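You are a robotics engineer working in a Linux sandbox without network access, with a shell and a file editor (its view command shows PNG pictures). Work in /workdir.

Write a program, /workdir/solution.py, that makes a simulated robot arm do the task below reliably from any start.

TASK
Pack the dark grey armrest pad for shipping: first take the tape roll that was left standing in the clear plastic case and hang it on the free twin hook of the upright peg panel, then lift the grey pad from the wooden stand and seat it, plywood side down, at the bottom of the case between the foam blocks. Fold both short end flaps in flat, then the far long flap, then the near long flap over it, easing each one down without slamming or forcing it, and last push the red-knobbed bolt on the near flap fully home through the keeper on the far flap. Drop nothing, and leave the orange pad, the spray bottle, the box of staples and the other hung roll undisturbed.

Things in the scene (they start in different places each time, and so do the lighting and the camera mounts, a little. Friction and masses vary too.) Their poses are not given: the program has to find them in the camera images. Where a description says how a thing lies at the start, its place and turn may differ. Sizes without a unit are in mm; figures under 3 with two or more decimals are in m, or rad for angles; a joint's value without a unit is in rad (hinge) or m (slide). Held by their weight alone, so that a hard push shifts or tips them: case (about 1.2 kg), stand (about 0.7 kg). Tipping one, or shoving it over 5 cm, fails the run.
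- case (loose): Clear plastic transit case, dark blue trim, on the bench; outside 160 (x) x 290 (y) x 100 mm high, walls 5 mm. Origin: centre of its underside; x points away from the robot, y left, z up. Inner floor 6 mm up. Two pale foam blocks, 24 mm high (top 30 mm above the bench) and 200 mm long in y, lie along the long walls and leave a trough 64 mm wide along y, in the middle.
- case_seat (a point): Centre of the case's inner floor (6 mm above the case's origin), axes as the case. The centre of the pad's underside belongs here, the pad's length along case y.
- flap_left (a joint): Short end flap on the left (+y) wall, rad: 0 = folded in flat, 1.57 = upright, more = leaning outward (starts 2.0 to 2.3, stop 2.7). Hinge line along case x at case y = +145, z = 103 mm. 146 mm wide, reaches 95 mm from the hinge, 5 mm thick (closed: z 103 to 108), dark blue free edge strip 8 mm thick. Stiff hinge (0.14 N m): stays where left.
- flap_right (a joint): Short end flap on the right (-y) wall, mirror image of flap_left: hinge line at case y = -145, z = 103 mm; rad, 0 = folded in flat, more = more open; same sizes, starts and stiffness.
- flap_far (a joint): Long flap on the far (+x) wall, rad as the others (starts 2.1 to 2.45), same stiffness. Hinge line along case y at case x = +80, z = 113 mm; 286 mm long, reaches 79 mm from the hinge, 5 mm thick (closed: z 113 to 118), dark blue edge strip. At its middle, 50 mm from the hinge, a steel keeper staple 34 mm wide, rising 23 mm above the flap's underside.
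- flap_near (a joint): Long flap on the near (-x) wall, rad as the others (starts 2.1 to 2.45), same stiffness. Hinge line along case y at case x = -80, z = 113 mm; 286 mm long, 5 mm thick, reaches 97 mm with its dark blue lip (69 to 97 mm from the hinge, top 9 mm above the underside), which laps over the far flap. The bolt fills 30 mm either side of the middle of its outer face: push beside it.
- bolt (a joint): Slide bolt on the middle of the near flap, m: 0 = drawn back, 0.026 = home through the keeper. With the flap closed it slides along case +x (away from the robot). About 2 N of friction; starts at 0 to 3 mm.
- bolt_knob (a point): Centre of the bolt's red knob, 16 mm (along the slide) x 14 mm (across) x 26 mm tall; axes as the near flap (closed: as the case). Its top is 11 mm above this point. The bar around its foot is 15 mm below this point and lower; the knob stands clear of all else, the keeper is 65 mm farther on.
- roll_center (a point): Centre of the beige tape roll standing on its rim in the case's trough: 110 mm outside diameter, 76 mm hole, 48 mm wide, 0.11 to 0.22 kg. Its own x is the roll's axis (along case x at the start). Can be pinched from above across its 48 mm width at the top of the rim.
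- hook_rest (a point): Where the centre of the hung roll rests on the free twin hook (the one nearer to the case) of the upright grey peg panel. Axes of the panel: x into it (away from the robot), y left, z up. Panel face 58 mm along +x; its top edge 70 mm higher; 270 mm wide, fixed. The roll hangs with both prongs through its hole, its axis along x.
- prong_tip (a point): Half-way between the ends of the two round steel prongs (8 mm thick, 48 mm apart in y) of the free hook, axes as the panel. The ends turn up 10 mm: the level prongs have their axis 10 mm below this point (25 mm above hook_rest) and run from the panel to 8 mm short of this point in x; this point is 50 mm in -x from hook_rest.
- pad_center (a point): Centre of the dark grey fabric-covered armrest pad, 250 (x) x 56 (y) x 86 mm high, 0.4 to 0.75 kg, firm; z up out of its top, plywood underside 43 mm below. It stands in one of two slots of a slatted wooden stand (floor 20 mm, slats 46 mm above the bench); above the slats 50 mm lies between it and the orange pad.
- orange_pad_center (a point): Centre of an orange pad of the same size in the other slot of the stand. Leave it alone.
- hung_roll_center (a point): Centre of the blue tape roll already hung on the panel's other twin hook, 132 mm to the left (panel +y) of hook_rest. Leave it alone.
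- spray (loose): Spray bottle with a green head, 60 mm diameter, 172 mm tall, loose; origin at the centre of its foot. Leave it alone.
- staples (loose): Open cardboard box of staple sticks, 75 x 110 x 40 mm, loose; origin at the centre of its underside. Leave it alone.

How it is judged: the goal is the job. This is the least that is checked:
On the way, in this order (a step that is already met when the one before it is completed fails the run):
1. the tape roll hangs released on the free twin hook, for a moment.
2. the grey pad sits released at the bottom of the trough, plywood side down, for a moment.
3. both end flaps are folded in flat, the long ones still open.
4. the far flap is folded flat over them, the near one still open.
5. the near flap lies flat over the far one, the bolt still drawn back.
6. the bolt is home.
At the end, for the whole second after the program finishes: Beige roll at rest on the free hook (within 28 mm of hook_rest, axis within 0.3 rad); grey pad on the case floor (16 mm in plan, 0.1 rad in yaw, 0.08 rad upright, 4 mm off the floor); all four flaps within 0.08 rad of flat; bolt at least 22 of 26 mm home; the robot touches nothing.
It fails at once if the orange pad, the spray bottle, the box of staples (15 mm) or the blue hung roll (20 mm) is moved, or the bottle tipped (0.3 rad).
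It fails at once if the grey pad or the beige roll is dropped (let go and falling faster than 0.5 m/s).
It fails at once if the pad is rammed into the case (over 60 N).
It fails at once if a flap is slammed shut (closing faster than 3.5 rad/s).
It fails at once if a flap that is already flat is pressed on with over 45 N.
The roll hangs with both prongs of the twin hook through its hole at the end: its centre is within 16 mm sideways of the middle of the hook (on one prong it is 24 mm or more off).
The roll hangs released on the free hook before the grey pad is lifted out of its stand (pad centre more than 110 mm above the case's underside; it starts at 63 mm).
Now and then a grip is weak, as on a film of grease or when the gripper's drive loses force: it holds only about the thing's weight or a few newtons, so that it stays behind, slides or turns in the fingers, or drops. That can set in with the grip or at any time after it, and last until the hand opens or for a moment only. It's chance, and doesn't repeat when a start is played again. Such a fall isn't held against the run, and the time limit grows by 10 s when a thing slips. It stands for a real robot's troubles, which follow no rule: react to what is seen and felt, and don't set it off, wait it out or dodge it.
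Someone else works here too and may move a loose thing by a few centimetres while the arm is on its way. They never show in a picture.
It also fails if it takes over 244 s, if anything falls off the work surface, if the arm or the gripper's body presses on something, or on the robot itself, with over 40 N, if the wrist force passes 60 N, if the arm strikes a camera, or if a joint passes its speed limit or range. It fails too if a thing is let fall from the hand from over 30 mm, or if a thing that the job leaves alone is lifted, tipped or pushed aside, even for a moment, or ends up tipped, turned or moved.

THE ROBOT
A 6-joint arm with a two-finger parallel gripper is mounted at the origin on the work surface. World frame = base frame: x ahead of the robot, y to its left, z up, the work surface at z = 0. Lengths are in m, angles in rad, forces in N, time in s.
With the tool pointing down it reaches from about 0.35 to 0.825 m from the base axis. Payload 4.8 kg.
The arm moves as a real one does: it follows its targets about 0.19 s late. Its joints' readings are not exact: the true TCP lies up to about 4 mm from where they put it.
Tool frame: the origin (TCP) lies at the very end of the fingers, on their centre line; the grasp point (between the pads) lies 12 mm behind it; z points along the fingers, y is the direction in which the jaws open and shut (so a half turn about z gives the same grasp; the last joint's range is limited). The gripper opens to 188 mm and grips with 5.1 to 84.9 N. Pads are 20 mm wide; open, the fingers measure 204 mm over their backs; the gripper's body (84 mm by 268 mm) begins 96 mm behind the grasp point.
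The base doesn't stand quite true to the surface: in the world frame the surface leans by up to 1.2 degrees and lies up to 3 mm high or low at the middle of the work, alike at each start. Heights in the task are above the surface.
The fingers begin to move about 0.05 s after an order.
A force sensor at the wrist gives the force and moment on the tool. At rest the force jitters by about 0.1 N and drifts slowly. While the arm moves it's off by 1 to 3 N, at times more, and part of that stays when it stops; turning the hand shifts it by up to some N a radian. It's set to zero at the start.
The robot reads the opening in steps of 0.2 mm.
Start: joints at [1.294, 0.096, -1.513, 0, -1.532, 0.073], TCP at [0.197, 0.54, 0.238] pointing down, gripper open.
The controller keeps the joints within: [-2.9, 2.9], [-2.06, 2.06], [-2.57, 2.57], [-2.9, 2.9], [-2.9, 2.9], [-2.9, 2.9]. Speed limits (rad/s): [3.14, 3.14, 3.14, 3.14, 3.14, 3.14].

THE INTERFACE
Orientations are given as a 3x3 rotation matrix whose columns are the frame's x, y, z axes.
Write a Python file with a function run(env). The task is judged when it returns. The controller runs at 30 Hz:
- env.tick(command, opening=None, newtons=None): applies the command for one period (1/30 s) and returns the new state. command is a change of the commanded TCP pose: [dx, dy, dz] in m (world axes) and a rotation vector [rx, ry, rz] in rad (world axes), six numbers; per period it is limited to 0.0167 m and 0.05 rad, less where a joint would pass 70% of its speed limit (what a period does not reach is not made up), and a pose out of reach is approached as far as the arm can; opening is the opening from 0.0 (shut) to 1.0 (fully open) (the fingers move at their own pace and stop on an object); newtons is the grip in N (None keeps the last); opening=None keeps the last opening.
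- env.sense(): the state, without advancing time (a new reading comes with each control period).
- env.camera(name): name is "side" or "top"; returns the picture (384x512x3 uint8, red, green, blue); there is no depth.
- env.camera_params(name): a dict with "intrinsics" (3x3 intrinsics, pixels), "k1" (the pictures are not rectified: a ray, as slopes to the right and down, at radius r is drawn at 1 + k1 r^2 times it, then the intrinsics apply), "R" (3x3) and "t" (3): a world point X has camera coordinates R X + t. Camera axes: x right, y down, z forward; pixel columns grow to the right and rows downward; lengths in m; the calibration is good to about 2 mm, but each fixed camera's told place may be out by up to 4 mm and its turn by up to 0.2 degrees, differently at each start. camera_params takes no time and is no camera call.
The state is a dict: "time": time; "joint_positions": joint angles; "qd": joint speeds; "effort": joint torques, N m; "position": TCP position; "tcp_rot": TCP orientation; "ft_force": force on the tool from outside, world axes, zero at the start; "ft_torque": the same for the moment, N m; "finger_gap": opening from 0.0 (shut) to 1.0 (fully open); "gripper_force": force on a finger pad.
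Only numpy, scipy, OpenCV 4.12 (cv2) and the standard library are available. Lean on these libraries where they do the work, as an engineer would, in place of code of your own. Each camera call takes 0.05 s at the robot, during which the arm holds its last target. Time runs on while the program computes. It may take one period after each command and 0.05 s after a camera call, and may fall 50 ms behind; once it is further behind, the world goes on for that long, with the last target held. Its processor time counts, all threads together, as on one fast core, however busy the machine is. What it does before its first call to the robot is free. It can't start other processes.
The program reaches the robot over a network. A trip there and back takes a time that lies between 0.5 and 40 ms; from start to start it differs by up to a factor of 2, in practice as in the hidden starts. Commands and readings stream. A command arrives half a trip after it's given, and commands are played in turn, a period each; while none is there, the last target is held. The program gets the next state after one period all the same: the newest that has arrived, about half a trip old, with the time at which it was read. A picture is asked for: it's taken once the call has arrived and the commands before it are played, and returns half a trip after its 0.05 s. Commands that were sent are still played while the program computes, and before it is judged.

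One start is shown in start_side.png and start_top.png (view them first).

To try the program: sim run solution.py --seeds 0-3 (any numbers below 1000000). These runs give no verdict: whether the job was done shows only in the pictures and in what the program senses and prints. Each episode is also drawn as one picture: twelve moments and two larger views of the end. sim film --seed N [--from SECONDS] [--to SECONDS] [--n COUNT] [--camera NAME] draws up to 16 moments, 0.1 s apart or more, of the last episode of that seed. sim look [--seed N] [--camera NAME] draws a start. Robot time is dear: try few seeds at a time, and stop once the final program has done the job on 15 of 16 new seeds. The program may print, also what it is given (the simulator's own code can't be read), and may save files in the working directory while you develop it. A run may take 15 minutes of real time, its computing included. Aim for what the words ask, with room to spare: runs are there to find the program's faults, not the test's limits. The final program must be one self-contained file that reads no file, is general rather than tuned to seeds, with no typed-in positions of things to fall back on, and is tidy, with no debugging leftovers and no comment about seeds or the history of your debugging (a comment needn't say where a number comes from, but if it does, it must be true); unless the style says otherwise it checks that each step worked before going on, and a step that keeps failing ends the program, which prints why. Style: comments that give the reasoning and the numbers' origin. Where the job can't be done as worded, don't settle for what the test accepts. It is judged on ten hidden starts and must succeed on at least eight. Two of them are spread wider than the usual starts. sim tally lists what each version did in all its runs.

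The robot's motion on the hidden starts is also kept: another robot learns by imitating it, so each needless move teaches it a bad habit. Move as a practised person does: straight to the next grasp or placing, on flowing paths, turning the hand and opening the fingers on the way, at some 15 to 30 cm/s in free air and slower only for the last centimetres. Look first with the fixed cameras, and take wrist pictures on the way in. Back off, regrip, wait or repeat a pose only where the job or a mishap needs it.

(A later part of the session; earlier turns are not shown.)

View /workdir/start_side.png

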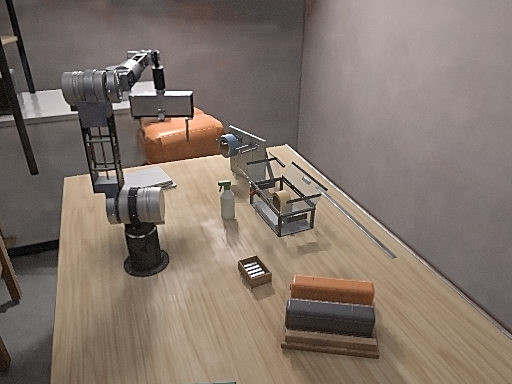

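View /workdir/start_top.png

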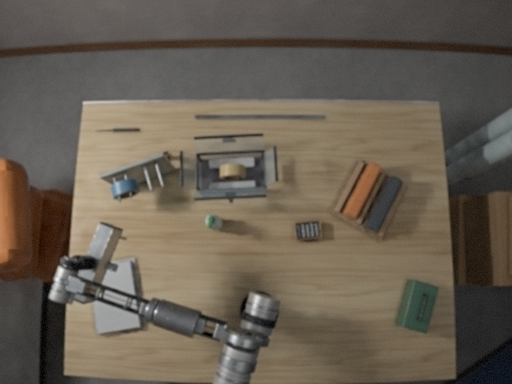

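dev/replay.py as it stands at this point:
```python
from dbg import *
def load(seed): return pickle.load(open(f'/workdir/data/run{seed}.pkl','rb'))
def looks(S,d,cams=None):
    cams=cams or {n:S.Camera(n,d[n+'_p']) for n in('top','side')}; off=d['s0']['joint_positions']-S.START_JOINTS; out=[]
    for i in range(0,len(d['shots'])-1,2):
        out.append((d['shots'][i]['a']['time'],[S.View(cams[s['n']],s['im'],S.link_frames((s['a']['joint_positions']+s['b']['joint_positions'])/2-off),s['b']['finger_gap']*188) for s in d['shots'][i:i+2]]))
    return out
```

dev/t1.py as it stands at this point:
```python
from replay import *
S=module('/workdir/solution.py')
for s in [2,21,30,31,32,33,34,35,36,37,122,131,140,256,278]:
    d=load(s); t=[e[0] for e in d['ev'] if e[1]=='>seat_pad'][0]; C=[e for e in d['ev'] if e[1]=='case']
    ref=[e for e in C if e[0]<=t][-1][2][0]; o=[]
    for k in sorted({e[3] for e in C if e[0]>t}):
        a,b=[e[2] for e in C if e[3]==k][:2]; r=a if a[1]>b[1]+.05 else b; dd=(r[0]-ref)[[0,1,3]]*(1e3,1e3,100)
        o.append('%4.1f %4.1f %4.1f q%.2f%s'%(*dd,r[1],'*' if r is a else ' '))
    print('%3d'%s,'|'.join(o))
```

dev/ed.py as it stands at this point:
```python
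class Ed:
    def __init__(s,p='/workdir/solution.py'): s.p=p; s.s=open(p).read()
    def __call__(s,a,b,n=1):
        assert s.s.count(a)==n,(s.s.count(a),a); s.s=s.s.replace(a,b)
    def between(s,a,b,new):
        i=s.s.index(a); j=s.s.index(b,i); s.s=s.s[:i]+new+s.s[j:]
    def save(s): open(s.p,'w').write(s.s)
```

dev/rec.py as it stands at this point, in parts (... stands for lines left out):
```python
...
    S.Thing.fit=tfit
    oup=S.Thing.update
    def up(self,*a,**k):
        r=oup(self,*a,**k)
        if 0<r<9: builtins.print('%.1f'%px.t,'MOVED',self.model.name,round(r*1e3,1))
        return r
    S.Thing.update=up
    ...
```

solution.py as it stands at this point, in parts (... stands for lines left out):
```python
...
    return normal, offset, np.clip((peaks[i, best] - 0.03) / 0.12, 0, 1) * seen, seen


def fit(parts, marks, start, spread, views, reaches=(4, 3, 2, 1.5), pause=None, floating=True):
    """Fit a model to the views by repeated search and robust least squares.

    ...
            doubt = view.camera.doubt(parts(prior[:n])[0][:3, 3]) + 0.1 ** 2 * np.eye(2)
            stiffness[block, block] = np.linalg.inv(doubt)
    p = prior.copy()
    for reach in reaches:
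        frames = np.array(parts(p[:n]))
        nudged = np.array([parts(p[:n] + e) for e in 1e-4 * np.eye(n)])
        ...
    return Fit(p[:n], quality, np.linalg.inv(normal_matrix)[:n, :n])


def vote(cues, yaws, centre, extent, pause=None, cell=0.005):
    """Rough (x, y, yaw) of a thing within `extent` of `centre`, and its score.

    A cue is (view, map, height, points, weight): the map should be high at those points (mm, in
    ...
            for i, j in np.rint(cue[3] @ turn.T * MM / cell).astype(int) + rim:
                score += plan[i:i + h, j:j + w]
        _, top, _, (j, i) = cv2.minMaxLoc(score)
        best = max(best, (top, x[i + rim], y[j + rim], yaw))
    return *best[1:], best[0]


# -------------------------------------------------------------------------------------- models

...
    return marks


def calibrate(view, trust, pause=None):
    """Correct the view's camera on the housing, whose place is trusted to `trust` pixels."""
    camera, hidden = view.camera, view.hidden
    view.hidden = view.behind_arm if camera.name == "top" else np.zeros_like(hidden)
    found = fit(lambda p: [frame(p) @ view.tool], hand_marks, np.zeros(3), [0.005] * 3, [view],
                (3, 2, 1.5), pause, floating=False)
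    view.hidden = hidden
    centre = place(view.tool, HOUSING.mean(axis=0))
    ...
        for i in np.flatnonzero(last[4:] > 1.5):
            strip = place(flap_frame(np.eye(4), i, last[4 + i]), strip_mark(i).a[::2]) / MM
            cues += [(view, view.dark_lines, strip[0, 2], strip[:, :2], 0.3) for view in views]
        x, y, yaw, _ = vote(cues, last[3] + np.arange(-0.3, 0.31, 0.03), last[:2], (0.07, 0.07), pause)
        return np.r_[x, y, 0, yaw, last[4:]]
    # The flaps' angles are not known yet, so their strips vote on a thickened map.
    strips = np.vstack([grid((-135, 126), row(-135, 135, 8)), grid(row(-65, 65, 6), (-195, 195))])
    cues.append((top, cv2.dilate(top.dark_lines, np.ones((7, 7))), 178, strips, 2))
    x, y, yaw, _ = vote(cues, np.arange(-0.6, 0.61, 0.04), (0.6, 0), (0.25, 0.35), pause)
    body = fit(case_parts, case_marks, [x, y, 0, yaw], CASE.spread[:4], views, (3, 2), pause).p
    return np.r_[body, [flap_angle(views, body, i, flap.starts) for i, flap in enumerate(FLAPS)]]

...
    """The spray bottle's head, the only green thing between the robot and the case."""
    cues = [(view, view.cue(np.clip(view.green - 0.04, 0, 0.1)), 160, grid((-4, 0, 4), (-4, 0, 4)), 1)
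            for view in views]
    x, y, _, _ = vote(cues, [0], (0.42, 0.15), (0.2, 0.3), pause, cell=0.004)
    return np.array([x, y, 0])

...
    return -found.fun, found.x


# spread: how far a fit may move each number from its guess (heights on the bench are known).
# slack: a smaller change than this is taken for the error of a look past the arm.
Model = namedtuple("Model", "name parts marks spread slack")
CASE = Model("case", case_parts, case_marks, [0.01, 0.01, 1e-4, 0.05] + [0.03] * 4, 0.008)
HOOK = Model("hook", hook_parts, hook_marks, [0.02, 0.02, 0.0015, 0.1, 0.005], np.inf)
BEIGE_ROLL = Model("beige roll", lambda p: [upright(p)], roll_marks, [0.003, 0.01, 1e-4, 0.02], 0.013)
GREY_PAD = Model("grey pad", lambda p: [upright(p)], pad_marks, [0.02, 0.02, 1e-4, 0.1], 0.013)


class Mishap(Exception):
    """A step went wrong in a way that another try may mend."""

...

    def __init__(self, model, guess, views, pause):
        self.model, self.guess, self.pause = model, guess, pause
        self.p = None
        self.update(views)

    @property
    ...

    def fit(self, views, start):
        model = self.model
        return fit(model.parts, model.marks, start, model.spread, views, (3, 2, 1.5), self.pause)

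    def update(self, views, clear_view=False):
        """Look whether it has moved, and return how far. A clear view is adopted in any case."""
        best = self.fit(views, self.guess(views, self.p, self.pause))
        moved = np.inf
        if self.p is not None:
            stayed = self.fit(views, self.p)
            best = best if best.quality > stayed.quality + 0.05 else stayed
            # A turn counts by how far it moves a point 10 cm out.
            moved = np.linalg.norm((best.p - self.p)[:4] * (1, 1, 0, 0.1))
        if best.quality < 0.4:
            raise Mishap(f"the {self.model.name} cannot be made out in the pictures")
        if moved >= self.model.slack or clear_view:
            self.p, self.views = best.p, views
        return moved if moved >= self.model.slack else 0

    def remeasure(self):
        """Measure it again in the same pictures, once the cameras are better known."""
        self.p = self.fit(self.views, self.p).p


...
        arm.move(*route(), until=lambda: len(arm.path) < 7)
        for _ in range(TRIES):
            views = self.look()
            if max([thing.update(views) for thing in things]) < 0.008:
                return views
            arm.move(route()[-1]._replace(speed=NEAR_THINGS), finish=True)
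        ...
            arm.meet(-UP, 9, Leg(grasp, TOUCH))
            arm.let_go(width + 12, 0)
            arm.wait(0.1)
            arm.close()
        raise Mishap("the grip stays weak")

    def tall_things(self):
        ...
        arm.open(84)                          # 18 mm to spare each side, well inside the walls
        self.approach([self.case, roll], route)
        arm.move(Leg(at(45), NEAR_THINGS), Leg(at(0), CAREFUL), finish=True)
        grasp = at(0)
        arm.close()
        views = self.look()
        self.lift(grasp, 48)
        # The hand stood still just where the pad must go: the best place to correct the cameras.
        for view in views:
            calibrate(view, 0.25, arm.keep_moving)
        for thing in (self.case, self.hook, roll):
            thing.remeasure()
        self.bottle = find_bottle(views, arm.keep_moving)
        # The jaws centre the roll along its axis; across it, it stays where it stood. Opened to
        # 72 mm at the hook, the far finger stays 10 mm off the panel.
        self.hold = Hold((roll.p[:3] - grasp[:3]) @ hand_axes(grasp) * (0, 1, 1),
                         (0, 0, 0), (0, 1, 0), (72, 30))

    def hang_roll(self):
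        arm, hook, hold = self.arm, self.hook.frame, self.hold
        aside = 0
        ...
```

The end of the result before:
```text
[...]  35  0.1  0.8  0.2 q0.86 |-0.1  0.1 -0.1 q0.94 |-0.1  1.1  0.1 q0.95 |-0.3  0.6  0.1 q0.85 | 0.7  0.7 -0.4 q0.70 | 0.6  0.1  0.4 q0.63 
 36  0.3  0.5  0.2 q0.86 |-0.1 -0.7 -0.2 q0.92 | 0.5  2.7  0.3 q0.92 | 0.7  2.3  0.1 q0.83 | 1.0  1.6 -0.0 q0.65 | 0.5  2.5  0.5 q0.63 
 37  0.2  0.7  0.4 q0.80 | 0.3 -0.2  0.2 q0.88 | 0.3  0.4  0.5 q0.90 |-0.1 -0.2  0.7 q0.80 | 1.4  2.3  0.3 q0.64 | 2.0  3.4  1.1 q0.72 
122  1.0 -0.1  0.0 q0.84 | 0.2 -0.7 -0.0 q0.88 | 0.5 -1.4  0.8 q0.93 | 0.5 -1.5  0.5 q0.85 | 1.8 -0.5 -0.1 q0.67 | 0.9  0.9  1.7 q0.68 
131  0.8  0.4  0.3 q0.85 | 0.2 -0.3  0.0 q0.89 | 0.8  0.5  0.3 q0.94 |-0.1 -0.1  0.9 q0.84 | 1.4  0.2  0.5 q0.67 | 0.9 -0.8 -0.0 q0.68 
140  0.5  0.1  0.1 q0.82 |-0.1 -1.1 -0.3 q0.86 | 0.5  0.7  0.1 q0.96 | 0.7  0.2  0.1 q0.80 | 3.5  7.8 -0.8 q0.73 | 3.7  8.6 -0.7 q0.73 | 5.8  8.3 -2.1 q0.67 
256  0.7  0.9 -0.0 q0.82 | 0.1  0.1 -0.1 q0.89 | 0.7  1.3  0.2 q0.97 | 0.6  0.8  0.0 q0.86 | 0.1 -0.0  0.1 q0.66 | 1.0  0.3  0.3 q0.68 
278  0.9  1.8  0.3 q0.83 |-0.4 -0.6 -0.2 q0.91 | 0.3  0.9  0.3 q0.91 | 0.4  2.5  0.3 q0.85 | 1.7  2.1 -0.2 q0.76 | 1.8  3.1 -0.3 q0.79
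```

```bash
cd /workdir/dev; cat > t1.py <<'E'
from replay import *
for s in [0,1,5,6,15,17,2,21,30,31,32,33,34,35,36,37,122,131,140,141,256,278]:
    d=load(s); L=d['log']; t=np.array([l['time'] for l in L]); F=np.array([l['ft_force'] for l in L]); ev=[e[0] for e in d['ev'] if e[1] in('>fold','>shoot_bolt')]
    pre=[F[(t>e-1.0)&(t<e-0.2),2].max() for e in ev[1:5]]; k=t>ev[4]; i=np.flatnonzero(k)[0]+20+np.argmin(F[k][20:,0])
    print(s,'rest',F[-3:].mean(0).round(1),'flap Fz before stop',np.round(pre,1),'bolt sliding',F[i-18:i-5,0].min().round(1),'stop',F[i,0].round(1), 'dt %.3f'%np.median([x['b']['time']-x['a']['time'] for x in d['shots']]))
E
python3 t1.py; python3 - <<'E'
from ed import Ed
e=Ed()
e.between("# spread: how far a fit","class Mishap",'''# spread: how far a fit may move each number from its guess (heights on the bench are known).
Model = namedtuple("Model", "name parts marks spread")
CASE = Model("case", case_parts, case_marks, [0.01, 0.01, 1e-4, 0.05] + [0.03] * 4)
HOOK = Model("hook", hook_parts, hook_marks, [0.02, 0.02, 0.0015, 0.1, 0.005])
BEIGE_ROLL = Model("beige roll", lambda p: [upright(p)], roll_marks, [0.003, 0.01, 1e-4, 0.02])
GREY_PAD = Model("grey pad", lambda p: [upright(p)], pad_marks, [0.02, 0.02, 1e-4, 0.1])


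''')
e.between("    def update(self, views","    def remeasure",'''    def update(self, views, clear_view=False):
        """Look whether it has been moved. A clear view of it is adopted in any case.

        A look past the arm can be out by 10 mm, while a move is one of centimetres, so a smaller
        change is ignored. A turn counts by how far it moves a point 10 cm out.
        """
        best, moved = self.fit(views, self.guess(views, self.p, self.pause)), True
        if self.p is not None:
            stayed = self.fit(views, self.p)
            best = best if best.quality > stayed.quality + 0.05 else stayed
            moved = np.linalg.norm((best.p - self.p)[:4] * (1, 1, 0, 0.1)) > 0.013
        if best.quality < 0.4:                # a right fit finds over half of the marks in view
            raise Mishap(f"the {self.model.name} cannot be made out in the pictures")
        if moved or clear_view:
            self.p, self.views = best.p, views
        return moved

''')
e("        self.p = None\n","        self.p = self.views = None\n")
e("if max([thing.update(views) for thing in things]) < 0.008:","if not any([thing.update(views) for thing in things]):")
e("def fit(parts, marks, start, spread, views, reaches=(4, 3, 2, 1.5), pause=None, floating=True):","def fit(parts, marks, start, spread, views, pause, floating=True):")
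e("    for reach in reaches:","    for reach in (3, 2, 1.5):                 # pixels")
e("""        if pause:
            pause()
    quality""","""        pause()
    quality""")
e("def vote(cues, yaws, centre, extent, pause=None, cell=0.005):","def vote(cues, yaws, centre, extent, pause, cell=0.005):")
e("""        if pause:
            pause()
    h, w""","""        pause()
    h, w""")
e("""        best = max(best, (top, x[i + rim], y[j + rim], yaw))
    return *best[1:], best[0]
""","""        best = max(best, (top, x[i + rim], y[j + rim], yaw))
        pause()
    return best[1:]
""")
e(" of `centre`, and its score."," of `centre`.")
e("x, y, yaw, _ = vote(","x, y, yaw = vote(",5)
e("x, y, _, _ = vote(","x, y, _ = vote(")
e("def calibrate(view, trust, pause=None):","def calibrate(view, trust, pause):")
e("                (3, 2, 1.5), pause, floating=False)","                pause, floating=False)")
e("views, (3, 2), pause).p","views, pause).p")
e("views, (3, 2, 1.5), self.pause)","views, self.pause)")
e.between("        grasp = at(0)\n        arm.close()","    def hang_roll",'''        grasp = at(0)
        # Opened to 72 mm at the hook, the far finger stays 10 mm off the panel.
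        self.hold = Hold(-ROLL_PINCH * MM * UP, (0, 0, 0), (0, 1, 0), (72, 30))
        arm.close()
        views = self.look()
        self.lift(grasp, 48)
        # The hand stood still just where the pad must go: the best place to correct the cameras.
        for view in views:
            calibrate(view, 0.25, arm.keep_moving)
        for thing in (self.case, self.hook, roll):
            thing.remeasure()
        self.bottle = find_bottle(views, arm.keep_moving)
        # The jaws centre the roll along its axis; across it, it stays where it stood.
        self.hold = self.hold._replace(centre=(roll.p[:3] - grasp[:3]) @ hand_axes(grasp) * (0, 1, 1))

''')
e.between("        arm.close()\n        self.lift(grasp, 110)","    # The pad",'''        # Opened by 5 mm each side at the hook, the left finger stays 9 mm off the blue roll.
        self.hold = Hold(0.012 * UP, (-np.pi / 2, 0, np.clip(option[2], -0.25, 0.7)), (0, 0, -1), (120, 75))
        arm.close()
        self.lift(grasp, 110)
        arm.move(Leg(arm.raised(0.3), CARRY))

''')
e.save()
e=Ed('rec.py'); e("if 0<r<9: builtins.print('%.1f'%px.t,'MOVED',self.model.name,round(r*1e3,1))","if r and px.t>1 and had: builtins.print('%.1f'%px.t,'MOVED',self.model.name)"); e("        r=oup(self,*a,**k)","        had=self.p is not None; r=oup(self,*a,**k)"); e.save()
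E
cd ..; sed -n 680,1100p solution.py
```

```bash
cd /workdir; sed -n '1100,$p' solution.py; awk 'length>105' solution.py | wc -l; awk 'length>110' solution.py | wc -l
```

```text
0 rest [-0.1 -0.  -0.1] flap Fz before stop [3.3 2.5 2.7 1.4] bolt sliding -2.5 stop -7.6 dt 0.067
1 rest [ 0.5 -0.   0.4] flap Fz before stop [2.7 2.1 2.2 1.3] bolt sliding -2.3 stop -8.7 dt 0.067
5 rest [ 0.1 -0.4 -0.3] flap Fz before stop [2.9 2.1 5.8 1.3] bolt sliding -2.9 stop -7.4 dt 0.067
6 rest [-0.2  0.1 -0.4] flap Fz before stop [4.3 3.7 3.7 1.2] bolt sliding -2.7 stop -9.9 dt 0.067
15 rest [-0.   0.   0.1] flap Fz before stop [3.5 1.9 3.2 1.4] bolt sliding -2.6 stop -9.1 dt 0.067
17 rest [ 0.3 -0.   0.4] flap Fz before stop [4.2 2.3 6.5 1.8] bolt sliding -2.3 stop -6.0 dt 0.067
2 rest [ 0.2 -0.2 -0.2] flap Fz before stop [2.6 1.9 4.1 1.3] bolt sliding -2.5 stop -10.6 dt 0.075
21 rest [ 0.2  0.2 -0.1] flap Fz before stop [2.8 2.1 4.4 1.6] bolt sliding -2.5 stop -9.1 dt 0.067
30 rest [-0.   0.3 -0.2] flap Fz before stop [3.3 1.9 2.8 2.1] bolt sliding -2.8 stop -7.5 dt 0.067
31 rest [-0.3  0.1  0.1] flap Fz before stop [2.5 1.6 3.7 1.3] bolt sliding -3.0 stop -10.0 dt 0.067
32 rest [ 0.4 -0.4 -0.1] flap Fz before stop [2.8 1.8 2.5 1.3] bolt sliding -2.3 stop -9.6 dt 0.067
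33 rest [ 0.1 -0.3 -0.2] flap Fz before stop [2.7 2.  2.9 1.2] bolt sliding -2.8 stop -8.2 dt 0.071
34 rest [ 0.3  0.  -0.5] flap Fz before stop [2.9 1.5 4.5 1.3] bolt sliding -0.3 stop -9.8 dt 0.067
35 rest [ 0.3  0.3 -0.4] flap Fz before stop [2.6 1.8 2.6 1.1] bolt sliding -3.0 stop -8.3 dt 0.067
36 rest [ 0.3 -0.2  0.1] flap Fz before stop [3.7 1.8 1.8 1.5] bolt sliding -2.7 stop -8.7 dt 0.067
37 rest [ 0.5  0.  -0.3] flap Fz before stop [3.  1.6 2.2 1.2] bolt sliding -2.7 stop -9.4 dt 0.075
122 rest [ 0.1  0.6 -0.1] flap Fz before stop [4.1 1.8 2.1 2.3] bolt sliding -2.5 stop -9.0 dt 0.067
131 rest [ 0.3 -0.1 -0. ] flap Fz before stop [3.4 2.2 2.4 1.3] bolt sliding -2.4 stop -7.1 dt 0.067
140 rest [ 0.1 -0.5 -0.2] flap Fz before stop [2.5 1.6 3.4 1.3] bolt sliding -2.4 stop -10.2 dt 0.083
141 rest [0.3 0.4 0. ] flap Fz before stop [2.4 1.9 2.6 1.3] bolt sliding -2.8 stop -8.0 dt 0.067
256 rest [-0.1  0.3 -0.1] flap Fz before stop [3.7 2.3 3.3 1.8] bolt sliding -2.5 stop -6.4 dt 0.067
278 rest [ 0.   0.4 -0.2] flap Fz before stop [2.6 1.7 3.1 1.3] bolt sliding -2.9 stop -7.8 dt 0.067
GRIP = 60                                     # N: ample for 7 N of pad, and both things are firm


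def pose(position, yaw, pitch=0.0, lean=0.0):
    """A hand pose. The jaws open along `yaw`; pitch tips their line and lean turns about it."""
    return np.r_[position, yaw, pitch, lean]


def hand_axes(p):
    """Rotation of a frame with x along the jaws and z up the fingers."""
    return Rotation.from_euler("ZYX", p[3:]).as_matrix()


POINTING_DOWN = np.array([[0.0, 1, 0], [1, 0, 0], [0, 0, -1]])      # the tool in those axes


def tool_frame(p):
    T = frame(p[:3])
    T[:3, :3] = hand_axes(p) @ POINTING_DOWN
    return T


# A leg of a path ends at `goal`; its corner is rounded from `rounding` before it to as far after.
Leg = namedtuple("Leg", "goal speed rounding", defaults=(0.0,))


class Arm:
    SMOOTHING = np.hanning(15)[1:-1] / np.hanning(15).sum()       # about 0.45 s

    def __init__(self, env):
        self.env = env
        state = env.sense()
        # The arm starts at known angles, which shows by how much its joints' readings are off.
        self.misreading = np.clip(state["joint_positions"] - START_JOINTS, -0.01, 0.01)
        self.forces = deque(maxlen=6)
        self.read(state)
        self.sent = BENCH @ self.links[-1]    # the controller's target, in the base frame
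        angles = Rotation.from_matrix(self.links[-1][:3, :3] @ POINTING_DOWN).as_euler("ZYX")
        self.home = np.r_[self.position, angles]
        self.path, self.lead = deque(), self.home.copy()
        self.trail = deque([self.lead] * len(self.SMOOTHING), maxlen=len(self.SMOOTHING))
        self.opening = self.next_opening = FULL_OPENING
        self.astride = 0.0                    # up to this height the fingers flank what they let go
        self.held = None                      # width of what is in the fingers
        self.weak = 0                         # periods for which the grip has been felt to be weak
        self.backing_off = None               # the way out of a bump
        self.missed = 0                       # periods lost to pictures, still to be made up
        self.busy_since = time.process_time()

    def read(self, state):
        self.time, self.joints = state["time"], state["joint_positions"] - self.misreading
        self.links = link_frames(self.joints)
        self.position = self.links[-1][:3, 3]
        self.reported = frame(state["position"])
        self.reported[:3, :3] = state["tcp_rot"]
        self.force = state["ft_force"] @ BENCH[:3, :3]
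        self.forces.append(np.r_[self.force, state["ft_torque"] @ BENCH[:3, :3]])
        self.gap, self.squeeze = state["finger_gap"] * FULL_OPENING, state["gripper_force"]

    @property
    def wrench(self):
        """Force and moment, averaged over the last fifth of a second."""
        return np.mean(self.forces, axis=0)

    @property
    def command(self):
        return self.SMOOTHING @ np.array(self.trail)

    def tick(self):
        """Play one period of the path, watching for slips and bumps."""
        for _ in range(2 if self.missed > 0 else 1):
            self.lead = self.path.popleft() if self.path else self.lead
            self.trail.append(self.lead)
        self.missed = max(self.missed - 1, 0)
        if self.position[2] > self.astride:
            self.opening, self.astride = self.next_opening, 0.0
        command = self.command
        # The controller loses what it cannot do, so nothing is asked that it cannot: the elbow's
        # range gives a span of 0.30 to 0.92 m, and a period's limits are kept to further down.
        wanted = tool_frame(command)
        span = arm_span(wanted)
        length = np.linalg.norm(span)
        wanted[:3, 3] += span * (np.clip(length, 0.32, 0.9) / length - 1)
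        # It steers the reported pose, so the misreading is put back in.
        wanted = BENCH @ wanted @ np.linalg.inv(BENCH @ self.links[-1]) @ self.reported
        shift = wanted[:3, 3] - self.sent[:3, 3]
        turn = Rotation.from_matrix(wanted[:3, :3] @ self.sent[:3, :3].T).as_rotvec()
        share = 1 / max(1, np.linalg.norm(shift) / 0.016, np.linalg.norm(turn) / 0.045)
        self.sent[:3, 3] += share * shift
        self.sent[:3, :3] = frame(rotvec=share * turn)[:3, :3] @ self.sent[:3, :3]
        self.read(self.env.tick(share * np.r_[shift, turn], self.opening / FULL_OPENING, GRIP))
        self.busy_since = time.process_time()

        self.weak = self.weak + 1 if self.held and self.squeeze < 0.75 * GRIP else 0
        if self.held and self.gap < self.held - 5:
            # Left to close, the fingers would wedge on top of it or be driven into it.
            self.open(self.held + 12)
            self.held = None
            raise Mishap("it slipped out of the fingers")
        # Flaps and the sensor's own error stay under 8 N; a carried pad adds up to 8 N more.
        ahead = command[:3] - self.position
        distance = np.linalg.norm(ahead)
        if distance > 0.003 and -self.force @ ahead / distance > (20 if self.held else 13):
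            self.halt()
            self.backing_off = -ahead / distance
            raise Mishap("the hand ran into something")

    def keep_moving(self):
        """Called from long computations, so that the arm does not stop for them."""
        if time.process_time() - self.busy_since > 0.018:
            self.tick()

    def picture(self, name):
        """A picture and the robot's pose in it. It costs two periods: one is played ahead."""
        self.missed += 1
        self.tick()
        before, picture = self.joints, self.env.camera(name)
        self.read(self.env.sense())
        self.missed += 1
        self.busy_since = time.process_time()
        return picture, link_frames((before + self.joints) / 2), self.gap

    def plan(self, *legs):
        """Replace what is left of the path."""
        points, speeds = [self.lead], []
        for leg, after in zip(legs, legs[1:] + (None,)):
            if after and leg.rounding:
                ends = [leg.goal + (other - leg.goal) * min(
                    most, leg.rounding / (np.linalg.norm((other - leg.goal)[:3]) + 1e-9))
                    for other, most in ((points[-1], 1), (after.goal, 0.5))]
                u = row(0, 1, 9)[:, None]
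                points += list((1 - u) ** 2 * ends[0] + 2 * u * (1 - u) * leg.goal + u ** 2 * ends[1])
                speeds += list(row(leg.speed, after.speed, 9))
            else:
                points.append(leg.goal)
                speeds.append(leg.speed)
        steps = np.diff(points, axis=0)
        times = np.r_[0, np.cumsum(np.maximum(np.linalg.norm(steps[:, :3], axis=1) / speeds,
                                              np.linalg.norm(steps[:, 3:], axis=1) / TURN_RATE))]
        ticks = np.arange(PERIOD, times[-1] + PERIOD, PERIOD)
        self.path = deque(np.stack([np.interp(ticks, times, c) for c in np.transpose(points)], axis=1))

    def run(self, until=lambda: False, finish=False):
        """Play the path until the lead point is at its end or, with `finish`, the hand is.

        Returns whether `until` came true first.
        """
        lag = len(self.SMOOTHING) + 6 if finish else 0      # the arm follows 6 periods late
        while self.path or lag > 0:
            lag -= not self.path
            self.tick()
            if until():
                return True
        return False

    def move(self, *legs, **how):
        self.plan(*legs)
        return self.run(**how)

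    def shifted(self, shift):
        """The lead pose, moved by a vector."""
        return self.lead + pose(shift, 0)

    def raised(self, z):
        """The lead pose, straight up at this height at least."""
        return self.shifted(UP * max(z - self.lead[2], 0))

    def wait(self, seconds):
        for _ in range(round(seconds / PERIOD)):
            self.tick()

    def halt(self, direction=None):
        """Stop where the hand is (along `direction`), taking back the command that ran ahead."""
        self.lead = self.command
        ahead = self.lead[:3] - self.position
        self.lead[:3] -= ahead if direction is None else direction * (ahead @ direction)
        self.path.clear()
        self.trail.extend([self.lead] * len(self.trail))

    def give_up_path(self):
        """Ease to a stop after a mishap, drawing back a little if it was a bump."""
        self.path.clear()
        if not self.held and self.squeeze > 0.5 * GRIP and self.gap > 5:
            self.open(self.gap + 20)          # the fingers have caught something by a corner
        if self.backing_off is not None:
            self.plan(Leg(self.shifted(0.012 * self.backing_off), CAREFUL))
            self.backing_off = None

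    def settle(self):
        """Come to rest. If the hand is then free yet off its target, a command was lost."""
        self.run(finish=True)
        free = np.hypot(*self.force[:2]) < 3 and self.force[2] < 3
        if free and np.linalg.norm((self.sent - self.reported)[:3, 3]) > 0.004:
            self.sent = self.reported.copy()

    def meet(self, direction, newtons, *legs, rest=None, finish=True):
        """Follow the legs until something resists along `direction`; returns whether it did."""
        rest = self.wrench[:3] if rest is None else rest
        met = self.move(*legs, finish=finish, until=lambda: (rest - self.force) @ direction > newtons)
        if met:
            self.halt(direction)
        return met

    def open(self, width):
        """Set the fingers, as soon as they are clear of what they last let go."""
        self.next_opening = width

    def let_go(self, width, depth):
        """Open to `width`, and stay so until the hand has risen by `depth` (both in mm)."""
        self.opening = self.next_opening = width
        self.held, self.astride = None, self.position[2] + depth * MM
        self.wait(0.1)

    def close(self):
        self.next_opening = self.astride = 0.0

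    def check_grip(self, width):
        """Wait for the fingers to stop, and check that they hold something of this width."""
        for _ in range(30):
            gap = self.gap
            self.tick()
            if self.gap < width - 5 or abs(self.gap - gap) < 0.5 and self.squeeze > 0.5 * GRIP:
                break
        if abs(self.gap - width) > 5:
            self.open(max(self.gap, width) + 12)
            raise Mishap(f"the fingers closed to {self.gap:.0f} mm instead of {width}")
        self.held = width


# ----------------------------------------------------------------------------------------- job

TRIES = 4
ROLL_PINCH = 31           # mm from the roll's centre up to the fingertips: the pads cover its rim

# How the roll is held. centre: its place in the hand's axes; level: the hand's angles, from the
# panel's, that level its axis; tipping: their change that tips its top towards the panel by 1 rad;
# release: the opening that frees it and how far the fingers must then rise, mm.
Hold = namedtuple("Hold", "centre level tipping release")


class GaveUp(Exception):
    """The job cannot be finished."""


class Job:
    def __init__(self, env):
        self.arm = Arm(env)
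        self.cameras = [Camera(name, env.camera_params(name)) for name in ("top", "side")]
        self.first_views = self.case = self.hook = self.roll = self.pad = self.bottle = None
        self.hold = self.pad_pinch = None
        self.roll_astray = self.seen_hanging = False

    def look(self):
        return [View(camera, *self.arm.picture(camera.name)) for camera in self.cameras]

    def persist(self, what, action, *args):
        """Do action(again, *args); after a mishap come to rest and try again, a few times."""
        for attempt in range(TRIES):
            try:
                if attempt:
                    self.arm.settle()
                return action(attempt > 0, *args)
            except Mishap as mishap:
                reason = mishap
                print(f"{self.arm.time:.1f} s, trying to {what}: {mishap}")
                self.arm.give_up_path()
        raise GaveUp(f"could not {what} in {TRIES} tries; the last time {reason}")

    def survey(self, again):
        """Find what the first moves depend on. The pad is looked for on the way to it."""
        pause = self.arm.keep_moving
        self.first_views = views = self.look()
        if not again:
            for view in views:
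                calibrate(view, 0.6, pause)   # far from the work, in a corner of the pictures
        self.case = Thing(CASE, guess_case, views, pause)
        self.hook = Thing(HOOK, guess_hook, views, pause)
        self.roll = Thing(BEIGE_ROLL, lambda views, *_: guess_roll(views, self.case.p, pause),
                          views, pause)
        self.bottle = find_bottle(views, pause)

    def approach(self, things, route):
        """Travel along route(), looking on its last stretch whether the things have been moved.

        The route ends clear of everything, so that there is room to follow a thing that has.
        The look comes where the hand slows down anyway, as each picture holds it for a moment.
        """
        arm = self.arm
        arm.move(*route(), until=lambda: len(arm.path) < 7)
        for _ in range(TRIES):
            views = self.look()
            if not any([thing.update(views) for thing in things]):
                return views
            arm.move(route()[-1]._replace(speed=NEAR_THINGS), finish=True)
        raise Mishap(f"the {things[-1].model.name} does not keep still")

    def hop(self, goal):
        """A route to a goal close by: up to its height at least, level across, and down to it."""
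        clear = self.arm.raised(goal[2])
        return [Leg(clear, NEAR_THINGS, 0.01), Leg(goal + pose(UP * (clear - goal)[2], 0), NEAR_THINGS, 0.02),
                Leg(goal, NEAR_THINGS)]

    def lift(self, grasp, width):
        """Start lifting what the fingers are closing on at the pose `grasp`.

        If the grip is felt to be weak while the thing is still at its place, it is taken anew.
        """
        arm = self.arm
        for _ in range(TRIES):
            arm.check_grip(width)
            arm.move(Leg(grasp + pose(0.02 * UP, 0), CAREFUL), Leg(grasp + pose(0.165 * UP, 0), CARRY),
                     until=lambda: arm.weak > 3 or arm.lead[2] > grasp[2] + 0.07)
            if arm.weak <= 3:
                return
            print(f"{arm.time:.1f} s: the grip is weak ({arm.squeeze:.0f} N), taking it anew")
            arm.halt()
            arm.meet(-UP, 9, Leg(grasp, TOUCH))
            arm.let_go(width + 12, 0)
            arm.wait(0.1)
            arm.close()
        raise Mishap("the grip stays weak")

    def tall_things(self):
        """Points on what stands round the case: the bottle, the panel with its braces and rolls."""
        bottle = grid(row(0, 2 * np.pi, 16), row(10, 172, 15))
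        bottle = np.c_[30 * np.cos(bottle[:, 0]), 30 * np.sin(bottle[:, 0]), bottle[:, 1]]
        panel = [grid((58, 66), row(-69, 201, 24), row(-170, 70, 20)),
                 *(row((66, y, 30), (150, y, -170), 18) for y in (-60, 192)),
                 grid(row(-50, 58, 10), (-24, 24, 108, 156), [30]), ROLL, ROLL + (0, 132, 0)]
        return np.vstack([self.bottle + bottle * MM, place(self.hook.frame, np.vstack(panel))])

    # The roll

    def move_roll(self, again):
        if self.roll_astray and not self.arm.held:
            fallen = self.find_fallen_roll()
            if fallen is None:
                return
            back_in_trough = np.all(abs(within(self.case.frame, fallen[:3])) < (20, 100, 75))
            if not back_in_trough or abs(fallen[4]) > 0.2:
                self.take_fallen_roll(fallen)
        if not self.arm.held:
            self.take_roll(again)
        self.hang_roll()

    def take_roll(self, again):
        """Pinch the roll across its width, where it stands in the trough."""
        arm, roll = self.arm, self.roll

        def at(height):
            return pose(roll.p[:3] + UP * (ROLL_PINCH + height) * MM, roll.p[3])

        def route():
            if np.linalg.norm((at(0) - arm.lead)[:2]) < 0.28:
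                return self.hop(at(60))
            above = at(0)
            rise = arm.lead + 0.3 * (above - arm.lead)
            above[2] = rise[2] = self.hook.p[2] + 0.125           # 55 mm over the panel
            return [Leg(rise, FREE, 0.1), Leg(above, FREE, 0.1), Leg(at(60), NEAR_THINGS)]

        # The left flap can lean into the roll's way onto the hook, where it needs 12 mm to spare.
        x, y, z = within(self.hook.frame, self.flap_edge(LEFT)).T
        if np.any((-136 < x) & (x < 36) & (np.hypot(y, z - np.clip(z, 0, 125)) < 55 + 12)):
            self.stand_flap_up(LEFT, 1.6)
        self.roll_astray = again              # if this too fails, it may not be standing any more
        arm.open(84)                          # 18 mm to spare each side, well inside the walls
        self.approach([self.case, roll], route)
        arm.move(Leg(at(45), NEAR_THINGS), Leg(at(0), CAREFUL), finish=True)
        grasp = at(0)
        # Opened to 72 mm at the hook, the far finger stays 10 mm off the panel.
        self.hold = Hold(-ROLL_PINCH * MM * UP, (0, 0, 0), (0, 1, 0), (72, 30))
        arm.close()
        views = self.look()
        self.lift(grasp, 48)
        # The hand stood still just where the pad must go: the best place to correct the cameras.
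        for view in views:
            calibrate(view, 0.25, arm.keep_moving)
        for thing in (self.case, self.hook, roll):
            thing.remeasure()
        self.bottle = find_bottle(views, arm.keep_moving)
        # The jaws centre the roll along its axis; across it, it stays where it stood.
        self.hold = self.hold._replace(centre=(roll.p[:3] - grasp[:3]) @ hand_axes(grasp) * (0, 1, 1))

    def hang_roll(self):
        arm, hook, hold = self.arm, self.hook.frame, self.hold
        aside = 0

        def at(x, z, tip=0.0):
            """The hand's pose for the roll's centre at (x, aside, z) mm from hook_rest."""
            p = pose(place(hook, (x, aside, z)), self.hook.p[3])
            p[3:] += hold.level + np.multiply(tip, hold.tipping)
            p[:3] -= hand_axes(p) @ hold.centre
            return p

        # Level, the hole is centred between the prongs' axis and their tips, which leaves 9 mm
        # each side. But the roll's underside is then lower than the bottle's head; if that stands
        # before the hook, the roll is tipped towards the panel and slid down along its own axis,
        # on a line worked out to leave 5 mm round the prongs.
        x, y, _ = within(hook, self.bottle)
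        if -165 < x < -30 and abs(y) < 100:
            before, entered = (-86, 67, 0.5), (-28, 34, 0.5)
        else:
            before, entered = (-92, 30, 0), (-70, 30, 0)
        through = (-4, 30, 0)
        over = at(before[0] - 6, 125, before[2])      # its underside clears flaps, prongs and bottle
        arm.plan(Leg(arm.raised(over[2]), CARRY, 0.06), Leg(over, CARRY, 0.045),
                 Leg(at(*before), NEAR_THINGS))
        arm.run(until=lambda: arm.position[2] > 0.14)
        self.roll_astray = True               # from this height it would not land on its rim
        arm.run()
        inward, left = hook[:3, 0], hook[:3, 1]
        for _ in range(TRIES):
            if not arm.meet(inward, 5, Leg(at(*entered), 0.05), Leg(at(*through), CAREFUL, 0.012),
                            Leg(at(0, 10), CAREFUL), finish=False):
                break
            # A prong on the rim twists the hand; the hole must move towards that prong.
            arm.wait(0.2)
            shift = 6 * np.sign(arm.wrench[5])
            print(f"{arm.time:.1f} s: the roll met a prong, shifting it {shift:+.0f} mm")
            arm.move(Leg(arm.shifted(-0.008 * inward), CAREFUL), Leg(at(*entered), CAREFUL),
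                     Leg(at(*before), CAREFUL))
```

```text
                     Leg(at(*before), CAREFUL))
            aside += shift
            arm.move(Leg(at(*before), CAREFUL), finish=True)
        else:
            raise GaveUp("the roll does not go onto the prongs")

        # Let go more than 12 mm up, it would land faster than 0.5 m/s. So while one prong bears
        # early, the hand gives way to it, until the roll is down or the other prong bears.
        carrying, shifts = arm.wrench[:3], []
        while arm.meet(-UP, 5, Leg(at(0, -18), TOUCH), rest=carrying):
            shift = 4 * np.sign(arm.forces[-1][3:] @ inward)
            if (arm.position - at(0, 6)[:3])[2] < 0 or -shift in shifts or len(shifts) > TRIES:
                arm.let_go(*hold.release)
                arm.move(Leg(arm.shifted(hold.release[1] * MM * UP), NEAR_THINGS))
                return
            shifts.append(shift)
            aside += shift
            arm.move(Leg(arm.shifted((shift * left + 3 * UP) * MM), TOUCH), finish=True)
        arm.move(*(Leg(at(*point), CAREFUL) for point in (through, entered, before)))
        raise Mishap("the hook did not take the roll's weight")

    def likeness(self, views):
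        return roll_likeness(views, self.first_views, self.roll.frame, self.arm.keep_moving)

    def find_fallen_roll(self):
        """Its pose (x, y, z, yaw, tilt), or None if it has fallen onto its hook."""
        arm, quarter = self.arm, np.pi / 2
        # From its starting place the arm hides nothing. 0.33 m up the hand clears everything.
        arm.move(Leg(arm.raised(0.33), CARRY, 0.05), Leg(np.r_[arm.home[:2], 0.33, arm.home[3:]], FREE),
                 finish=True)
        views = self.look()
        self.bottle = find_bottle(views, arm.keep_moving)
        self.case.update(views)
        score = self.likeness(views)
        hung = best_pose(score, (*self.hook.p[:4], 0), (0.012, 0.008, 0.004, 0.15, 0.15))
        flat = best_pose(score, (0.5, 0.2, 0.024, 0, quarter), (0.3, 0.45, 0, 0, 0))
        standing = best_pose(score, (0.5, 0.2, 0.055, 0, 0), (0.3, 0.45, 0, quarter, 0))
        in_case = best_pose(score, (*self.case.p[:2], 0.1, 0, 0), (0.09, 0.15, 0.06, quarter, quarter))
        # Lying flat is by far the likeliest, and the shadow of a flat roll looks like a standing one.
        best = max(hung, flat, standing, in_case, key=lambda found: found[0] + 0.4 * (found is flat))
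        if best[0] < 1.5:
            raise Mishap("the roll cannot be made out in the pictures")
        self.seen_hanging = best is hung
        return None if best is hung else best[1]

    def take_fallen_roll(self, fallen):
        """Grip it across its diameter, which works at any tilt: turning the hand about the line of
        the jaws then levels its axis. The way in is straight down, where the hand has most room.
        """
        arm, case = self.arm, self.case
        centre, (heading, tilt) = fallen[:3], fallen[3:]
        walls = np.vstack([grid((-80, 80), row(-145, 145, 25), row(10, 110, 9)),
                           grid(row(-80, 80, 14), (-145, 145), row(10, 100, 9))])
        flaps = [place(flap_frame(case.frame, i, angle),
                       grid(row(0, flap.reach, 8), row(-1, 1, 24) * flap.half_length, [4]))
                 for i, (flap, angle) in enumerate(zip(FLAPS, case.p[4:]))]
        base = np.vstack([drum(110, 0)[:, [1, 2, 0]] + (0, 0, z) for z in row(0, 320, 12)]) * MM
        scene = KDTree(np.vstack([self.tall_things(), place(case.frame, walls), *flaps, base]))
        hand = np.vstack([grid((-24, 24), row(-133, 133, 18), row(-223, -127, 5)),
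                          grid((-10, 10), (-76, -68, 68, 76), row(-120, 0, 10)),
                          grid((-60, -40), (-12, 12), [-108]), grid((-25, 25), (-25, 25), row(-370, -240, 6))])

        def grasp_pose(yaw, lean):
            p = pose(centre, yaw, 0, lean)
            p[:3] -= hand_axes(p)[:, 2] * 0.012           # the grasp point is 12 mm behind the tips
            return p

        def room(option):
            T = tool_frame(grasp_pose(*option[:2]))
            # The wrist must be within the elbow's range of the shoulder, and clear of the base.
            span = arm_span(T)
            if not 0.36 < np.linalg.norm(span) < 0.86 or np.hypot(*span[:2]) < 0.28:
                return -1
            swept = place(T, hand) + row(0, 0.24, 9)[:, None, None] * UP
            return min(scene.query(swept, distance_upper_bound=0.05)[0].min(), 0.04) - 0.005 * abs(option[1])

        # Options: the hand's yaw, its lean now and the lean that levels the roll. The yaws suit the
        # last joint. At the hook, reach allows leans of -0.25 to 0.7, and the prongs still go
        # through a roll that is left 0.25 off level.
        bearing = np.arctan2(centre[1], centre[0])
        lowest, highest = bearing - np.pi - 0.6, bearing + 0.6
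        if abs(tilt) > 1.4:
            options = [(yaw, -0.95, np.pi / 2 - 0.95) for yaw in np.arange(lowest, highest, 0.15)]
        else:
            options = [(heading + k * np.pi / 2, lean, lean + tilt * (1 if k % 4 == 3 else -1))
                       for k in (-3, -1, 1) for lean in np.arange(-0.9, 0.91, 0.15)]
        options = [o for o in options if lowest <= o[0] <= highest and -0.5 < o[2] < 0.95]
        option = max(options, key=room, default=None)
        if option is None or room(option) < 0.008:
            raise GaveUp("the roll has fallen where the hand has no room to take it")
        grasp = grasp_pose(*option[:2])
        arm.open(136)                         # 13 mm to spare each side
        arm.move(Leg(np.r_[grasp[:2], 0.33, grasp[3:]], FREE, 0.04), Leg(grasp + pose(0.09 * UP, 0), NEAR_THINGS),
                 Leg(grasp, CAREFUL), finish=True)
        # Opened by 5 mm each side at the hook, the left finger stays 9 mm off the blue roll.
        self.hold = Hold(0.012 * UP, (-np.pi / 2, 0, np.clip(option[2], -0.25, 0.7)), (0, 0, -1), (120, 75))
        arm.close()
        self.lift(grasp, 110)
        arm.move(Leg(arm.raised(0.3), CARRY))

    # The pad

    def move_pad(self, again):
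        x, y, _ = abs(within(self.case.frame, self.arm.position))
        if not self.arm.held:
            tops = self.feel_trough() if again and x < 80 and y < 145 else []
            if tops:
                self.check_fallen_pad(tops)
                return
            self.take_pad(again)
        self.seat_pad()

    def take_pad(self, again):
        arm, case = self.arm, self.case
        if self.pad is None:
            self.pad = Thing(GREY_PAD, guess_pad, self.look() if again else self.first_views, arm.keep_moving)
        pad = self.pad
        # The right flap can overhang the pad, or a finger's way down beside it.
        x, y, _ = abs(within(pad.frame, self.flap_edge(RIGHT))).T
        if np.any((x < 28) & (y < 65) | (x < 131) & (y < 34)):
            self.stand_flap_up(RIGHT, 1.8)
        # The fingertips go as far down the pad as keeps the housing off the flaps: off the right
        # one here, and at the seat off the long ones, over which it reaches 54 mm. Rather than hold
        # less than 19 mm of the pad, it may ease a steep flap a little wider.
        angles = case.p[4:]
        needed = [103 + 95 * np.sin(angles[RIGHT]) - 63]
        needed += [113 + min(FLAPS[i].reach * np.sin(angles[i]), -54 * np.tan(angles[i])) - 49
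                   for i in (FAR, NEAR)]
        self.pad_pinch = np.clip(max(needed) + 3 - FINGER_LENGTH, 8, 24)      # mm over its centre

        def at(height):
            return pose(pad.p[:3] + UP * (self.pad_pinch + height) * MM, pad.p[3] - np.pi / 2)

        def route():
            if np.linalg.norm((at(0) - arm.lead)[:2]) < 0.16:
                return self.hop(at(70))
            return [Leg(arm.raised(self.hook.p[2] + 0.11), FREE, 0.04), Leg(at(185), FREE, 0.07),
                    Leg(at(70), NEAR_THINGS)]

        arm.open(88)                          # 16 mm to spare each side, 20 mm off the orange pad
        views = self.approach([pad], route)
        arm.plan(Leg(at(55), NEAR_THINGS), Leg(at(0), CAREFUL))
        if not self.seen_hanging and self.likeness(views)((*self.hook.p[:4], 0))[0] < 1:
            arm.give_up_path()
            self.persist("hang the roll", self.move_roll)
            self.seen_hanging = True
            raise Mishap("the roll was not seen on its hook and had to be seen to first")
        self.seen_hanging = True
        arm.run()
        views = self.look()
        if pad.update(views):
            raise Mishap("the pad has been moved")
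        arm.run(finish=True)
        arm.close()
        self.lift(at(0), 56)
        case.update(views, clear_view=True)
        self.bottle = find_bottle(views, arm.keep_moving)

    def seat_pad(self):
        arm, case = self.arm, self.case
        aside = 0

        def at(height):
            return pose(place(case.frame, (aside, 0, 49 + self.pad_pinch + height)), case.p[3])

        def route():
            if np.linalg.norm((at(0) - arm.lead)[:2]) < 0.03:
                return self.hop(at(60))
            # 225 mm up its underside is 30 mm over the flaps, which it clears before it turns.
            return [Leg(arm.raised(at(225)[2]), CARRY, 0.04), Leg(at(225), CARRY, 0.05),
                    Leg(at(140), NEAR_THINGS)]

        self.approach([case], route)
        arm.move(Leg(at(55), NEAR_THINGS))
        carrying = arm.wrench
        # The trough leaves 4 mm each side. Should the pad stop on the foam, 24 mm up, it is tried
        # to either side in turn. Stopping lower means that it has slid a little in the fingers.
        for next_aside in (4, -4, 8, -8, 0, None):
            met = arm.meet(-UP, 9, Leg(at(16), 0.04), Leg(at(-14), TOUCH), rest=carrying[:3])
            height = (arm.position - at(0)[:3])[2] / MM
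            if not met:
                raise Mishap("the pad did not meet the floor")
            if height < 20 or next_aside is None:
                break
            print(f"{arm.time:.1f} s: the pad stopped {height:.0f} mm up, trying {next_aside:+} mm aside")
            clear, aside = at(height + 8), next_aside
            arm.move(Leg(clear, CAREFUL), Leg(at(height + 8), CAREFUL), finish=True)
        if height > 40:                       # farther than it can slide and still be held
            raise Mishap(f"the pad stopped {height:.0f} mm from the floor")
        arm.let_go(80, 42)
        if height >= 20:
            raise Mishap("the pad is on the foam or has slid far in the fingers")
        arm.move(Leg(at(40), NEAR_THINGS), Leg(at(60), FREE))

    def feel_trough(self):
        """After a fall over the case: the heights (mm) at which the pad is felt near its two ends.

        Grey on grey and behind clear walls, it shows too poorly there to be measured in pictures.
        """
        arm, case, tops = self.arm, self.case, []

        def at(y, z):
            return pose(place(case.frame, (0, y, z)), case.p[3])

        arm.move(Leg(arm.raised(0.22), NEAR_THINGS), until=lambda: arm.position[2] > 0.14)
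        arm.open(0)
        self.approach([case], lambda: [Leg(arm.raised(0.22), NEAR_THINGS, 0.02), Leg(at(-80, 200), FREE)])
        for y in (-80, 80):
            arm.move(Leg(at(y, 140), NEAR_THINGS, 0.01), Leg(at(y, 120), CAREFUL))
            if arm.meet(-UP, 5, Leg(at(y, 70), TOUCH), rest=np.zeros(3)):
                tops.append(arm.position[2] / MM)
            arm.move(Leg(at(y, 140), NEAR_THINGS))
        return tops

    def check_fallen_pad(self, tops):
        """Seated, its top is 92 mm up, and grey."""
        if len(tops) < 2 or not np.allclose(tops, 92, atol=4):
            raise GaveUp("the pad has toppled over in the case, where the fingers cannot get round it")
        top = self.look()[0]
        trough = top.camera.project(place(self.case.frame, grid([0], row(-100, 100, 20), [92])))
        if sample(top.cue(top.warm), trough).max() > 0.7:
            raise GaveUp("the pad has fallen into the trough plywood side up")

    # The flaps and the bolt

    def flap_edge(self, index):
        flap = FLAPS[index]
        return place(flap_frame(self.case.frame, index, self.case.p[4 + index]),
                     grid([flap.reach], row(-1, 1, 30) * flap.half_length, [flap.edge]))

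    def stand_flap_up(self, index, angle):
        """Raise an end flap that is in the way, with the hand turned as for the grasp that follows."""
        arm, case = self.arm, self.case
        if case.p[4 + index] < angle + 0.05:
            return
        self.push_flap(index, angle, from_afar=True, turned=index == RIGHT)
        case.p[4 + index] = angle
        back = arm.shifted(-0.012 * flap_frame(case.frame, index, 0)[:3, 0])
        arm.move(Leg(back, CAREFUL, 0.01), Leg(np.r_[back[:2], 0.225, back[3:]], NEAR_THINGS),
                 finish=True, until=lambda: arm.position[2] > 0.205)      # upright, it is 0.2 m tall

    def push_flap(self, index, end, from_afar, turned=False):
        """Swing a flap down to the angle `end` with the shut fingers; returns the poses on that arc."""
        arm, case, flap = self.arm, self.case, FLAPS[index]
        half = 10 if index in (LEFT, RIGHT) and not turned else 8     # of the fingers' thickness
        # The fingertips bear just inside the edge strip, or on the near flap's lip.
        radius, face = (flap.reach - 12, flap.edge) if index == NEAR else (flap.reach - 17, 5)

        def at(x, z, y):
            """The pose with the fingers' leading lower edge at (x, y, z) mm in the shut flap's frame."""
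            position = place(flap_frame(case.frame, index, 0), (x - half, y, z))
            # Far out, tipping the hand keeps the elbow from straightening.
            pitch = -np.clip((np.hypot(*position[:2]) - 0.78) * 3, 0, 0.25)
            return pose(position, case.p[3] - turned * np.pi / 2, pitch)

        def bearing(angle):
            """Where that edge is while the flap stands at this angle."""
            c, s = np.cos(angle), np.sin(angle)
            if angle < np.pi / 2:
                return radius * c - face * s, radius * s + face * c
            # Leaning out, the flap is pushed at its free edge by the fingers' side. They rise a
            # little faster than it does, so that their friction helps to lift it.
            z = flap.reach * (s - 1) + radius + (flap.edge + 14) * c
            lowest = 36 if index == LEFT else 6       # on the left the housing must pass over the panel
            return flap.reach * c - flap.edge * s, max(z, lowest)

        def room(y):
            outside = at(bearing(case.p[4 + index])[0] - 18, 0, y)
            return min(np.linalg.norm((obstacles - outside[:3])[:, :2], axis=1).min(), 0.06)

        # Beside the keeper and the bolt; the first place with room for the fingers is taken.
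        obstacles = self.tall_things()
        obstacles = obstacles[obstacles[:, 2] > 0.11]
        y = max({FAR: (-45, 45), NEAR: (-52, 52, -90, 90)}.get(index, (0, -28, 28, -55, 55)), key=room)

        def route():
            """Over the flap's free edge from inside, and down behind it."""
            angle = case.p[4 + index]
            x, top = bearing(angle)[0], flap.reach * np.sin(angle)
            if from_afar:                     # 40 mm over the panel
                over, clear = 285 - flap.hinge[1], arm.raised(0.285)
            else:                             # clear of the flap at any angle
                over, clear = flap.reach + 20, arm.raised(max(arm.lead[2] + 0.02, 0.14))
            return [Leg(clear, FREE if from_afar else NEAR_THINGS, 0.02),
                    Leg(at(x + 2 * half + 15, over, y), FREE, 0.03),
                    Leg(at(x - 20, over, y), NEAR_THINGS, 0.015), Leg(at(x - 20, top + 6, y), NEAR_THINGS)]

        arm.open(0)
        self.approach([case], route)
        angle = case.p[4 + index]
        x, z = bearing(angle)
        # 0.1 m/s swings it at 1.3 to 1.7 rad/s, under half the rate that counts as slamming.
        arc = [Leg(at(*bearing(a), y), 0.1) for a in np.r_[np.arange(angle, end, -0.1)[1:], end]]
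        arm.move(Leg(at(x - 16, z - 6, y), NEAR_THINGS), Leg(at(x, z, y), CAREFUL), *arc)
        return lambda angle: at(*bearing(angle), y)

    def fold(self, again, index):
        arm, case = self.arm, self.case
        if again:                             # the whole sweep, from as wide as it may now stand
            arm.move(Leg(arm.raised(0.25), NEAR_THINGS), finish=True)
            case.p[4 + index] = flap_angle(self.look(), case.p, index, (min(case.p[4 + index], 2.45), 2.7))
        on_arc = self.push_flap(index, 0.3, from_afar=again)
        # The hinge resists with 2 N, so 7 N is its stop. The height there tells whether it is flat.
        met = arm.meet(-UP, 7, Leg(on_arc(0.15), 0.05), Leg(on_arc(0), TOUCH), Leg(on_arc(-0.09), TOUCH),
                       rest=np.zeros(3))
        height = (arm.position - on_arc(0)[:3])[2] / MM
        if not met or abs(height) > 4:
            raise Mishap(f"the fingers stopped {height:.0f} mm from where the flap lies flat")
        case.p[4 + index] = 0

    def shoot_bolt(self, again):
        arm, case = self.arm, self.case

        def at(x, y, z):
            return pose(place(case.frame, (x, y, z)), case.p[3])

        # The knob's centre starts at x = -35 (65 mm short of the keeper) and ends at -9; the
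        # fingers' centre is 16 mm behind it. Their tips pass 12 mm over the bar.
        self.approach([case], lambda: [Leg(arm.raised(0.15), NEAR_THINGS, 0.025),
                                       Leg(at(-70, -22, 156), NEAR_THINGS)])
        arm.move(Leg(at(-70, 0, 143), CAREFUL, 0.01), Leg(at(-60, 0, 143), CAREFUL))
        # It slides with 2 N, so 6 N is its stop, and where that is met tells whether it is home.
        forward = case.frame[:3, 0]
        met = arm.meet(forward, 8 if again else 6, Leg(at(-35, 0, 143), 0.04), Leg(at(-14, 0, 143), TOUCH),
                       rest=np.zeros(3))
        short = -25 - within(case.frame, arm.position)[0]
        arm.move(Leg(arm.shifted(-0.012 * forward), CAREFUL, 0.008), Leg(at(-60, 0, 215), NEAR_THINGS),
                 finish=True)
        if not met:
            raise Mishap("the fingers did not meet the knob")
        if short > 5:                         # a bolt that fouls the keeper stops far sooner
            raise Mishap(f"the bolt stopped {short:.0f} mm short of home")


def run(env):
    job = Job(env)
    try:
        job.persist("find the things", job.survey)
        job.persist("hang the roll", job.move_roll)
        job.persist("seat the pad", job.move_pad)
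        for index in (RIGHT, LEFT, FAR, NEAR):
            job.persist(f"fold the {FLAPS[index].name} flap", job.fold, index)
        job.persist("shoot the bolt", job.shoot_bolt)
        print(f"Packed in {job.arm.time:.1f} s.")
    except GaveUp as reason:
        print(f"Stopped at {job.arm.time:.1f} s: {reason}.")
13
2
```

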